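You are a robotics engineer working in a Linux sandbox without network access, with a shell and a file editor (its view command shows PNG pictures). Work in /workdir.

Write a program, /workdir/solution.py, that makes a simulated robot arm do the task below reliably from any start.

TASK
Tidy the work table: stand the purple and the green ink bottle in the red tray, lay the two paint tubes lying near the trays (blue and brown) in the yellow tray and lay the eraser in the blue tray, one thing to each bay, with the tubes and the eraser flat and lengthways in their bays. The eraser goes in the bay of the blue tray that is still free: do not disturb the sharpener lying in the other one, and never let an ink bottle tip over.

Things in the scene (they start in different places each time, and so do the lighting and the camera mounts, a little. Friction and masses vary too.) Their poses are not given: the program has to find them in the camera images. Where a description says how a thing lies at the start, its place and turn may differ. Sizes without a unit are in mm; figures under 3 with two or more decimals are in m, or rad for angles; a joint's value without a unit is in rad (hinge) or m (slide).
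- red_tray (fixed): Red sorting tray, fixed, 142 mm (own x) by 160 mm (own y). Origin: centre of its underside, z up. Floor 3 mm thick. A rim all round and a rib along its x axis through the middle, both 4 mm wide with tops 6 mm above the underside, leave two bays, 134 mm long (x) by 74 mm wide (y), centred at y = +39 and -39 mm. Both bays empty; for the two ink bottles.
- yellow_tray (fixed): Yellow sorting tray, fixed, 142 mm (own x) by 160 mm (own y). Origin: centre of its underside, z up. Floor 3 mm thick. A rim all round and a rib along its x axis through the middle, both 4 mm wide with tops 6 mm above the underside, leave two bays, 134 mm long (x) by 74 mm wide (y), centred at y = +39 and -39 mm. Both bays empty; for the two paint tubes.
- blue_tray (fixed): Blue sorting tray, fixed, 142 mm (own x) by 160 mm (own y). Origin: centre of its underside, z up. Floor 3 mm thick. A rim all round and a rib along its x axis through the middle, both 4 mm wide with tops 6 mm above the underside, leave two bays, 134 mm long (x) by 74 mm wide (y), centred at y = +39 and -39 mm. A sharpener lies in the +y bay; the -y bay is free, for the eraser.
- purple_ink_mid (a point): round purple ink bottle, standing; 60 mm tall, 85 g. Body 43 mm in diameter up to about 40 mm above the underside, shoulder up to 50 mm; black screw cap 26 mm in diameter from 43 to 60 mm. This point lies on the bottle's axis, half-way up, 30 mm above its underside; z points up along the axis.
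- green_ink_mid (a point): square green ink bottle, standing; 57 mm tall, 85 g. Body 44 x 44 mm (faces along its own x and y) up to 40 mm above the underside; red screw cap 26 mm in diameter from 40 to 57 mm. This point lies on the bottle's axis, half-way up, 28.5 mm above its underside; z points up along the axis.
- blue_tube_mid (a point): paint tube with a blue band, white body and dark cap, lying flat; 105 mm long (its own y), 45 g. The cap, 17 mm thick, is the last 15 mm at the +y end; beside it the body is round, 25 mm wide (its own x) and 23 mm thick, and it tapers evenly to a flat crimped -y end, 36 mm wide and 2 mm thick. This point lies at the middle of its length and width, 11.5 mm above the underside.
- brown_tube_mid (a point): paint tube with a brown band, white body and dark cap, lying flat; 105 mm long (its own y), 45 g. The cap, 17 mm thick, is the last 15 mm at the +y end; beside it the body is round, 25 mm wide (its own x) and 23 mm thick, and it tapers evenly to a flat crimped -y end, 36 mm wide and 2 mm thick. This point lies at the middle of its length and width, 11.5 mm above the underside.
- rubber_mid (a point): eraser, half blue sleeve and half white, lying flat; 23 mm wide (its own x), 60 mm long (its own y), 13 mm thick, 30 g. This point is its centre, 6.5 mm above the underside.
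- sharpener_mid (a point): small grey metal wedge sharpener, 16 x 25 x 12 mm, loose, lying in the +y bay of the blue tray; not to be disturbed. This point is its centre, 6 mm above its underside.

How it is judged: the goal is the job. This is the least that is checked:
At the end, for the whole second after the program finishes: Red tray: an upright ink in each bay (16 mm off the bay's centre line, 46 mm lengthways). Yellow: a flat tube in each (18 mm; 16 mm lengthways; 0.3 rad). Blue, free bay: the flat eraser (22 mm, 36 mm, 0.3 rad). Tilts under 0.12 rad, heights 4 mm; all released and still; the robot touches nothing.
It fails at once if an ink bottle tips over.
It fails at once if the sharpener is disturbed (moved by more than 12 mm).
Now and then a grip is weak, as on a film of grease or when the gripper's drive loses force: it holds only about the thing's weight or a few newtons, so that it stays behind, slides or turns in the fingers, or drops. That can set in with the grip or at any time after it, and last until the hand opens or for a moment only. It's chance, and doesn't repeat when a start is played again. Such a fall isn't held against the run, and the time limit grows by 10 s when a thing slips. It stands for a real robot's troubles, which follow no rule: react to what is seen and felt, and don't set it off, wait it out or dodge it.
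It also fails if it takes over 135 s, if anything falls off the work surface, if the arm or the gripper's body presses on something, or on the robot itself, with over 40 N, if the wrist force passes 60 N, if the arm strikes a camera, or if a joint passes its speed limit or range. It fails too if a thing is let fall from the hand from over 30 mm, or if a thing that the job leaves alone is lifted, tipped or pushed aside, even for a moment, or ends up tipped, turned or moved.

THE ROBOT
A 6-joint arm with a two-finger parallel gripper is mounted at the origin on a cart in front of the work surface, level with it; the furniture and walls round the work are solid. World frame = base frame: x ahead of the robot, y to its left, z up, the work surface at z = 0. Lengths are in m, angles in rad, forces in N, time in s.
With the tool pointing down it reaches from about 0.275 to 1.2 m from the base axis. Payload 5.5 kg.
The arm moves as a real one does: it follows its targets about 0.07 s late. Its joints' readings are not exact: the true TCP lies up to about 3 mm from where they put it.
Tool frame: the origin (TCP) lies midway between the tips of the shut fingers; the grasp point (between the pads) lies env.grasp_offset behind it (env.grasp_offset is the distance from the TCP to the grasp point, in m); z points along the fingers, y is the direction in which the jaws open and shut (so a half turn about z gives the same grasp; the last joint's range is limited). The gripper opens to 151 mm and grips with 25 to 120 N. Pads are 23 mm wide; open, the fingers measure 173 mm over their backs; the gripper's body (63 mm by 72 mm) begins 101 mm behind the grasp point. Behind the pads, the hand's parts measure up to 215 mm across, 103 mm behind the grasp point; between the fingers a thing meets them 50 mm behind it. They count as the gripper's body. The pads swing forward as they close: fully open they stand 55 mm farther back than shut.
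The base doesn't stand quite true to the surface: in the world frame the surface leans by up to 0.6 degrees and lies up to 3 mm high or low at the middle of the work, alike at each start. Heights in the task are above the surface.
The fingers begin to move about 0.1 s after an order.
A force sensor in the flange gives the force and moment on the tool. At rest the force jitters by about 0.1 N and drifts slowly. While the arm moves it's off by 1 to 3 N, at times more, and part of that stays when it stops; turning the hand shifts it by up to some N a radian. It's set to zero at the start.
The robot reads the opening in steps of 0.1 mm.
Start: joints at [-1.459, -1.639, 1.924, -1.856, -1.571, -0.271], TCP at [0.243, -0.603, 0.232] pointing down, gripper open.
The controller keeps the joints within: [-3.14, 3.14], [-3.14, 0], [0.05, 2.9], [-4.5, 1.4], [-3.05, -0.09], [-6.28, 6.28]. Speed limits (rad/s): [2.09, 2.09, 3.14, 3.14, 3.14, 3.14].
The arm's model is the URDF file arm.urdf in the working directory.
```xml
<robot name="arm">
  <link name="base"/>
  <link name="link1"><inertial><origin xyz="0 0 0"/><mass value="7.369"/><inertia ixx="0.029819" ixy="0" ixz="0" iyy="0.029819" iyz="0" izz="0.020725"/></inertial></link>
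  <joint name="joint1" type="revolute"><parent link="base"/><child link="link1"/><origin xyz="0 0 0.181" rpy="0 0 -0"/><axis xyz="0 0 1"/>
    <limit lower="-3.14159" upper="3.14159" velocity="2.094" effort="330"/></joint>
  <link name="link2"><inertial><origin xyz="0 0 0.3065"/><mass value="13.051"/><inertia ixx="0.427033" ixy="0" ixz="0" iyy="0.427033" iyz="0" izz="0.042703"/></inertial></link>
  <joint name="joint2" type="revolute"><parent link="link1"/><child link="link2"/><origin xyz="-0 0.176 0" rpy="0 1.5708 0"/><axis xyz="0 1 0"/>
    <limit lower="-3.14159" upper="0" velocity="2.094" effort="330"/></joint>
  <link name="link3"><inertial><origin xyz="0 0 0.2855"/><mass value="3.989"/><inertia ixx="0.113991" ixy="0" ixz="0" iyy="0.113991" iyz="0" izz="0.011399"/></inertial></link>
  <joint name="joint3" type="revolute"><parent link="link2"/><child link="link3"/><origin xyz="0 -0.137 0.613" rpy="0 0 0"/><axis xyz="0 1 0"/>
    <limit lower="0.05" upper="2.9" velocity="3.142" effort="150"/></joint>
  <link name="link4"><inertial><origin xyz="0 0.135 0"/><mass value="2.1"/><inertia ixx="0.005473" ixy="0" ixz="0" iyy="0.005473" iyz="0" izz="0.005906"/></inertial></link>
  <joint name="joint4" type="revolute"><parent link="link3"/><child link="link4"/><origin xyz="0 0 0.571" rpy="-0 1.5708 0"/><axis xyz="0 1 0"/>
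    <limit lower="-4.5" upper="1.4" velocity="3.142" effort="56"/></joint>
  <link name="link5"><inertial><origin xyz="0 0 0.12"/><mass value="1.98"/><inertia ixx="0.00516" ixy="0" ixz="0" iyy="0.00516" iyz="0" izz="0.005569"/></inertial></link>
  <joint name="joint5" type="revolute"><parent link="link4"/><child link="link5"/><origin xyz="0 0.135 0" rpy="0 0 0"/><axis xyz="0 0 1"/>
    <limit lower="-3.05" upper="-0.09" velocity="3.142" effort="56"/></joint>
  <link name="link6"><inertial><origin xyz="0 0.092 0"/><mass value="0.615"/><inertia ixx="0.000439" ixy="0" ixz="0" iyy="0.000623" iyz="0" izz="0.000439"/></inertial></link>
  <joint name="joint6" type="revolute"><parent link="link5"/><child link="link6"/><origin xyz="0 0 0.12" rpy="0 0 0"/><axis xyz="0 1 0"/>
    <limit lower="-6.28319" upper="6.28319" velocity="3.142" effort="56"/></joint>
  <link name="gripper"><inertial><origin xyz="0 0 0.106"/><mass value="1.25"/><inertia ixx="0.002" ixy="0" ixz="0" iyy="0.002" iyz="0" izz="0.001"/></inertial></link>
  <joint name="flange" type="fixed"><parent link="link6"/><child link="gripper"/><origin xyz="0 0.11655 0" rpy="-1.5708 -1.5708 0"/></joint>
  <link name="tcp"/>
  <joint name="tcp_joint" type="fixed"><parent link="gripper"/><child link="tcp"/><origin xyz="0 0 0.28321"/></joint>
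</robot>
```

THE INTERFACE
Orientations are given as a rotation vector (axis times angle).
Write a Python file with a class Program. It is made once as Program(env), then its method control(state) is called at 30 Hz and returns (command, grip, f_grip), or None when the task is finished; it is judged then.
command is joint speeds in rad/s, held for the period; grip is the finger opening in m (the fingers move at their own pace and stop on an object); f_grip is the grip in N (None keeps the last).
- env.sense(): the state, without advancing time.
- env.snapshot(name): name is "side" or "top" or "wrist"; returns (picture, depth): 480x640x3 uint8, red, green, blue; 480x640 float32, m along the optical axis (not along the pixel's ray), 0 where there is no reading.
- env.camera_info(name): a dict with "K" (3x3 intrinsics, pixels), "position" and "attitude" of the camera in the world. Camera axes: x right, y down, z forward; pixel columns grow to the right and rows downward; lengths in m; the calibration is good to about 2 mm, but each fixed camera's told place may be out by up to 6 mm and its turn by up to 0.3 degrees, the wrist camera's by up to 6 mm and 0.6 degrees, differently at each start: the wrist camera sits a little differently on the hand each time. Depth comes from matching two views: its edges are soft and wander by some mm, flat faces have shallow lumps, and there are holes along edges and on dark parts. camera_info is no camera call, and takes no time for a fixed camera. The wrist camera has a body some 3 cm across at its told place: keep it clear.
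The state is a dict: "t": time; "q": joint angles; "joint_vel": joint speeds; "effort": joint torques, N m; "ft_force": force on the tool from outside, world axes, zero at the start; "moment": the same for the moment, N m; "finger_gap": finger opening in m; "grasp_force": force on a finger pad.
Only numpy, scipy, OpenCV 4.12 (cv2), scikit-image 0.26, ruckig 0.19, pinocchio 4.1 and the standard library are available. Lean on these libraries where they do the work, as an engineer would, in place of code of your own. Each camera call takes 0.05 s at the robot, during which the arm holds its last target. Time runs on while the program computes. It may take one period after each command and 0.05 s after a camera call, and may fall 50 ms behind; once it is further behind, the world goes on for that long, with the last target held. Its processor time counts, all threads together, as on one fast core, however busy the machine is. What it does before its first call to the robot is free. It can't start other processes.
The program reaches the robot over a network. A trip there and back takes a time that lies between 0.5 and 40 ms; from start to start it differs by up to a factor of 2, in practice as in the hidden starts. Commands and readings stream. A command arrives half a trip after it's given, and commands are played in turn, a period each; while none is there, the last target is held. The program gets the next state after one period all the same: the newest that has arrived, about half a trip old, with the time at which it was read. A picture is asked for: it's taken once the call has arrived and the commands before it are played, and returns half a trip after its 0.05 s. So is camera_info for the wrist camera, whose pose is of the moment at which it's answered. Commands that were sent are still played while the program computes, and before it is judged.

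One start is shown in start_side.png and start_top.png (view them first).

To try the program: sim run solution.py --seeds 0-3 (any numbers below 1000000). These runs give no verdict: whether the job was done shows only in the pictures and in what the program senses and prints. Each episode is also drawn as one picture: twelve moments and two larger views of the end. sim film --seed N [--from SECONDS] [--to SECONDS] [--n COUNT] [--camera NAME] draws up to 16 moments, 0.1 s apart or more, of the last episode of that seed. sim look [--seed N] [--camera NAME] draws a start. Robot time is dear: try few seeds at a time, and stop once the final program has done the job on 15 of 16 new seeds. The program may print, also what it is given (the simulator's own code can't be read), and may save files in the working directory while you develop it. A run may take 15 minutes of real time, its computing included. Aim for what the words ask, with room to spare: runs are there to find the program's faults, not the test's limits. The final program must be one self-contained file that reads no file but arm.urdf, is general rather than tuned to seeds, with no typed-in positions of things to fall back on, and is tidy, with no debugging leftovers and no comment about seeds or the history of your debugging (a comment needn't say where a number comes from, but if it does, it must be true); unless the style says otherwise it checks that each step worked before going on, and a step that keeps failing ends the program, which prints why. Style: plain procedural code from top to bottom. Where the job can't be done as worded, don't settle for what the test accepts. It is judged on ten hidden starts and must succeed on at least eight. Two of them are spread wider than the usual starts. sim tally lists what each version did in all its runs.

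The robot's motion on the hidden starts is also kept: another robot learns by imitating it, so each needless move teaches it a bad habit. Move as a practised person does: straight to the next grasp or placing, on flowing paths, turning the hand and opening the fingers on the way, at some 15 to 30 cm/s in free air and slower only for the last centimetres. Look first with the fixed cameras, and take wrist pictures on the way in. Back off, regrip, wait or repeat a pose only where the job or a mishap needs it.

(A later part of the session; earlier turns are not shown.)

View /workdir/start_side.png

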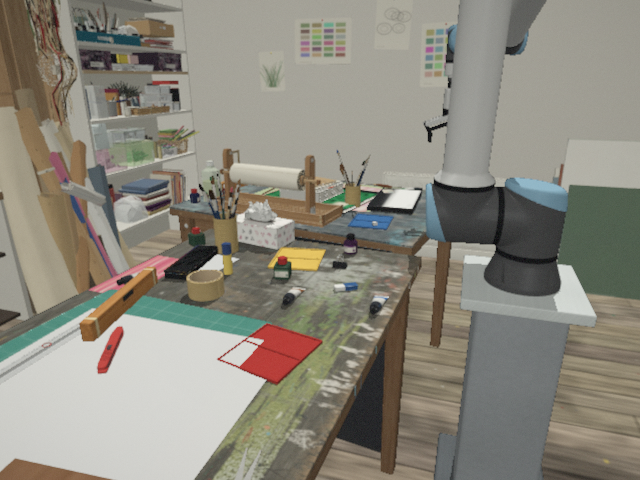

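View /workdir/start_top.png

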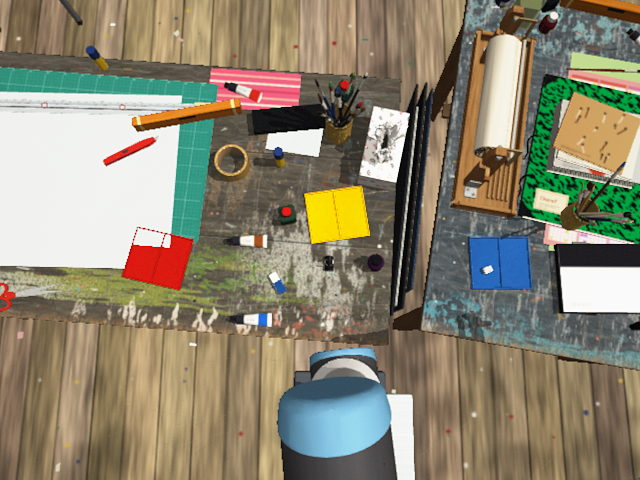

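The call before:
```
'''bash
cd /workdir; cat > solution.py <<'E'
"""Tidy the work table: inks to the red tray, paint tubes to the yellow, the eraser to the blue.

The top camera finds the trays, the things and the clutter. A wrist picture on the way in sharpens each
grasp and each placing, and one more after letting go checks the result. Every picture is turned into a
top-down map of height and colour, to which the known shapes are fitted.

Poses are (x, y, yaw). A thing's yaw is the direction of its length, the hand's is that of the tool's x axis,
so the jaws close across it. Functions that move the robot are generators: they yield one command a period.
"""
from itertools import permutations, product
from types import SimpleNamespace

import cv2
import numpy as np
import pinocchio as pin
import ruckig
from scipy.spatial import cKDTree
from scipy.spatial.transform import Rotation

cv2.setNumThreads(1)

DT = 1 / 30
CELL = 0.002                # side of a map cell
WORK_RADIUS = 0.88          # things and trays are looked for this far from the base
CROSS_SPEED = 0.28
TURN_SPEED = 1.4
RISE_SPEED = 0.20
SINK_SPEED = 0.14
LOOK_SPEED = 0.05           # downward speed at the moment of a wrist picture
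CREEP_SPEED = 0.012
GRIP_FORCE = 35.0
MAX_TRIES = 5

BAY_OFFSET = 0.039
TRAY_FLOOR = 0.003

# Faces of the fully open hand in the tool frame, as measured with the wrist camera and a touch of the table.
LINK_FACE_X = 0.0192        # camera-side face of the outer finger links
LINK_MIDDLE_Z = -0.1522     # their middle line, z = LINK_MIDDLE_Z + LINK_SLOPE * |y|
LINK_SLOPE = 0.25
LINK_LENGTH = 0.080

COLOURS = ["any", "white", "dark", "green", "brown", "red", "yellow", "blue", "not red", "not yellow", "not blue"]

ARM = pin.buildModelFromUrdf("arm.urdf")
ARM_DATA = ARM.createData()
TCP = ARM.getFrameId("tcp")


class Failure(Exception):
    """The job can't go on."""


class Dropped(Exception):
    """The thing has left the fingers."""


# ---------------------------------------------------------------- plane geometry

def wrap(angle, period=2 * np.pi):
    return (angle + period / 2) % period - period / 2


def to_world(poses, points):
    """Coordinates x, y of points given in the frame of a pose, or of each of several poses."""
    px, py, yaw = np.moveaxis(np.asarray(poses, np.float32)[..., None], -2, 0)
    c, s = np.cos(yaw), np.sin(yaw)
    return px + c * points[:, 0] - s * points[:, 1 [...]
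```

View /workdir/m0.png

View /workdir/m1.png

```text
data/p0.pkl 0.88 [  81.952   -7.71  -221.712] [(0.88, 0.79), (0.8, 0.76), (0.89, 0.89), (0.85, 0.87), (0.82, 0.85)] [0.9, 0.88, 0.94]
data/p1.pkl 0.76 [  83.066   -6.88  -223.753] [(0.86, 0.78), (0.6, 0.68), (0.77, 0.86), (0.76, 0.84), (0.84, 0.86)] [0.95, 0.92, 0.88]
data/p10.pkl 0.73 [  82.386   -2.235 -226.218] [(0.62, 0.72), (0.68, 0.67), (0.81, 0.88), (0.73, 0.83), (0.81, 0.85)] [0.89, 0.88, 0.91]
data/p11.pkl 0.68 [  83.586   -7.822 -225.188] [(0.75, 0.72), (0.72, 0.73), (0.87, 0.89), (0.94, 0.9), (0.84, 0.87)] [0.93, 0.88, 0.91]
data/p2.pkl 0.76 [  78.396   -6.029 -220.979] [(0.61, 0.74), (0.67, 0.71), (0.81, 0.87), (0.93, 0.9), (0.87, 0.88)] [0.92, 0.91, 0.92]
data/p3.pkl 0.7 [  80.895   -1.865 -222.256] [(0.75, 0.77), (0.82, 0.73), (0.65, 0.85), (0.83, 0.87), (0.87, 0.89)] [0.91, 0.87, 0.94]
data/p4.pkl 0.71 [  77.745   -6.13  -227.816] [(0.85, 0.78), (0.77, 0.7), (0.87, 0.87), (0.87, 0.9), (0.92, 0.9)] [0.93, 0.9, 0.94]
data/p5.pkl 0.72 [  74.647   -7.38  -225.636] [(0.88, 0.75), (0.79, 0.75), (0.83, 0.89), (0.91, 0.88), (0.75, 0.83)] [0.91, 0.94, 0.96]
data/p6.pkl 0.68 [  78.596   -7.674 -218.981] [(0.88, 0.78), (0.7, 0.71), (0.81, 0.85), (0.85, 0.9), (0.79, 0.87)] [0.93, 0.92, 0.81]
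data/p7.pkl 0.83 [  78.421   -4.503 -221.737] [(0.77, 0.75), (0.74, 0.73), (0.88, 0.89), (0.89, 0.88), (0.9, 0.87)] [0.89, 0.9, 0.93]
FAIL can't find the purple ink standing
data/p8.pkl 0.46 [  80.5     -4.139 -222.321] [] [0.92, 0.9, 0.92]
FAIL can't find the purple ink standing
data/p9.pkl 0.45 [  79.306   -8.518 -222.12 ] [] [0.89, 0.87, 0.92]
```

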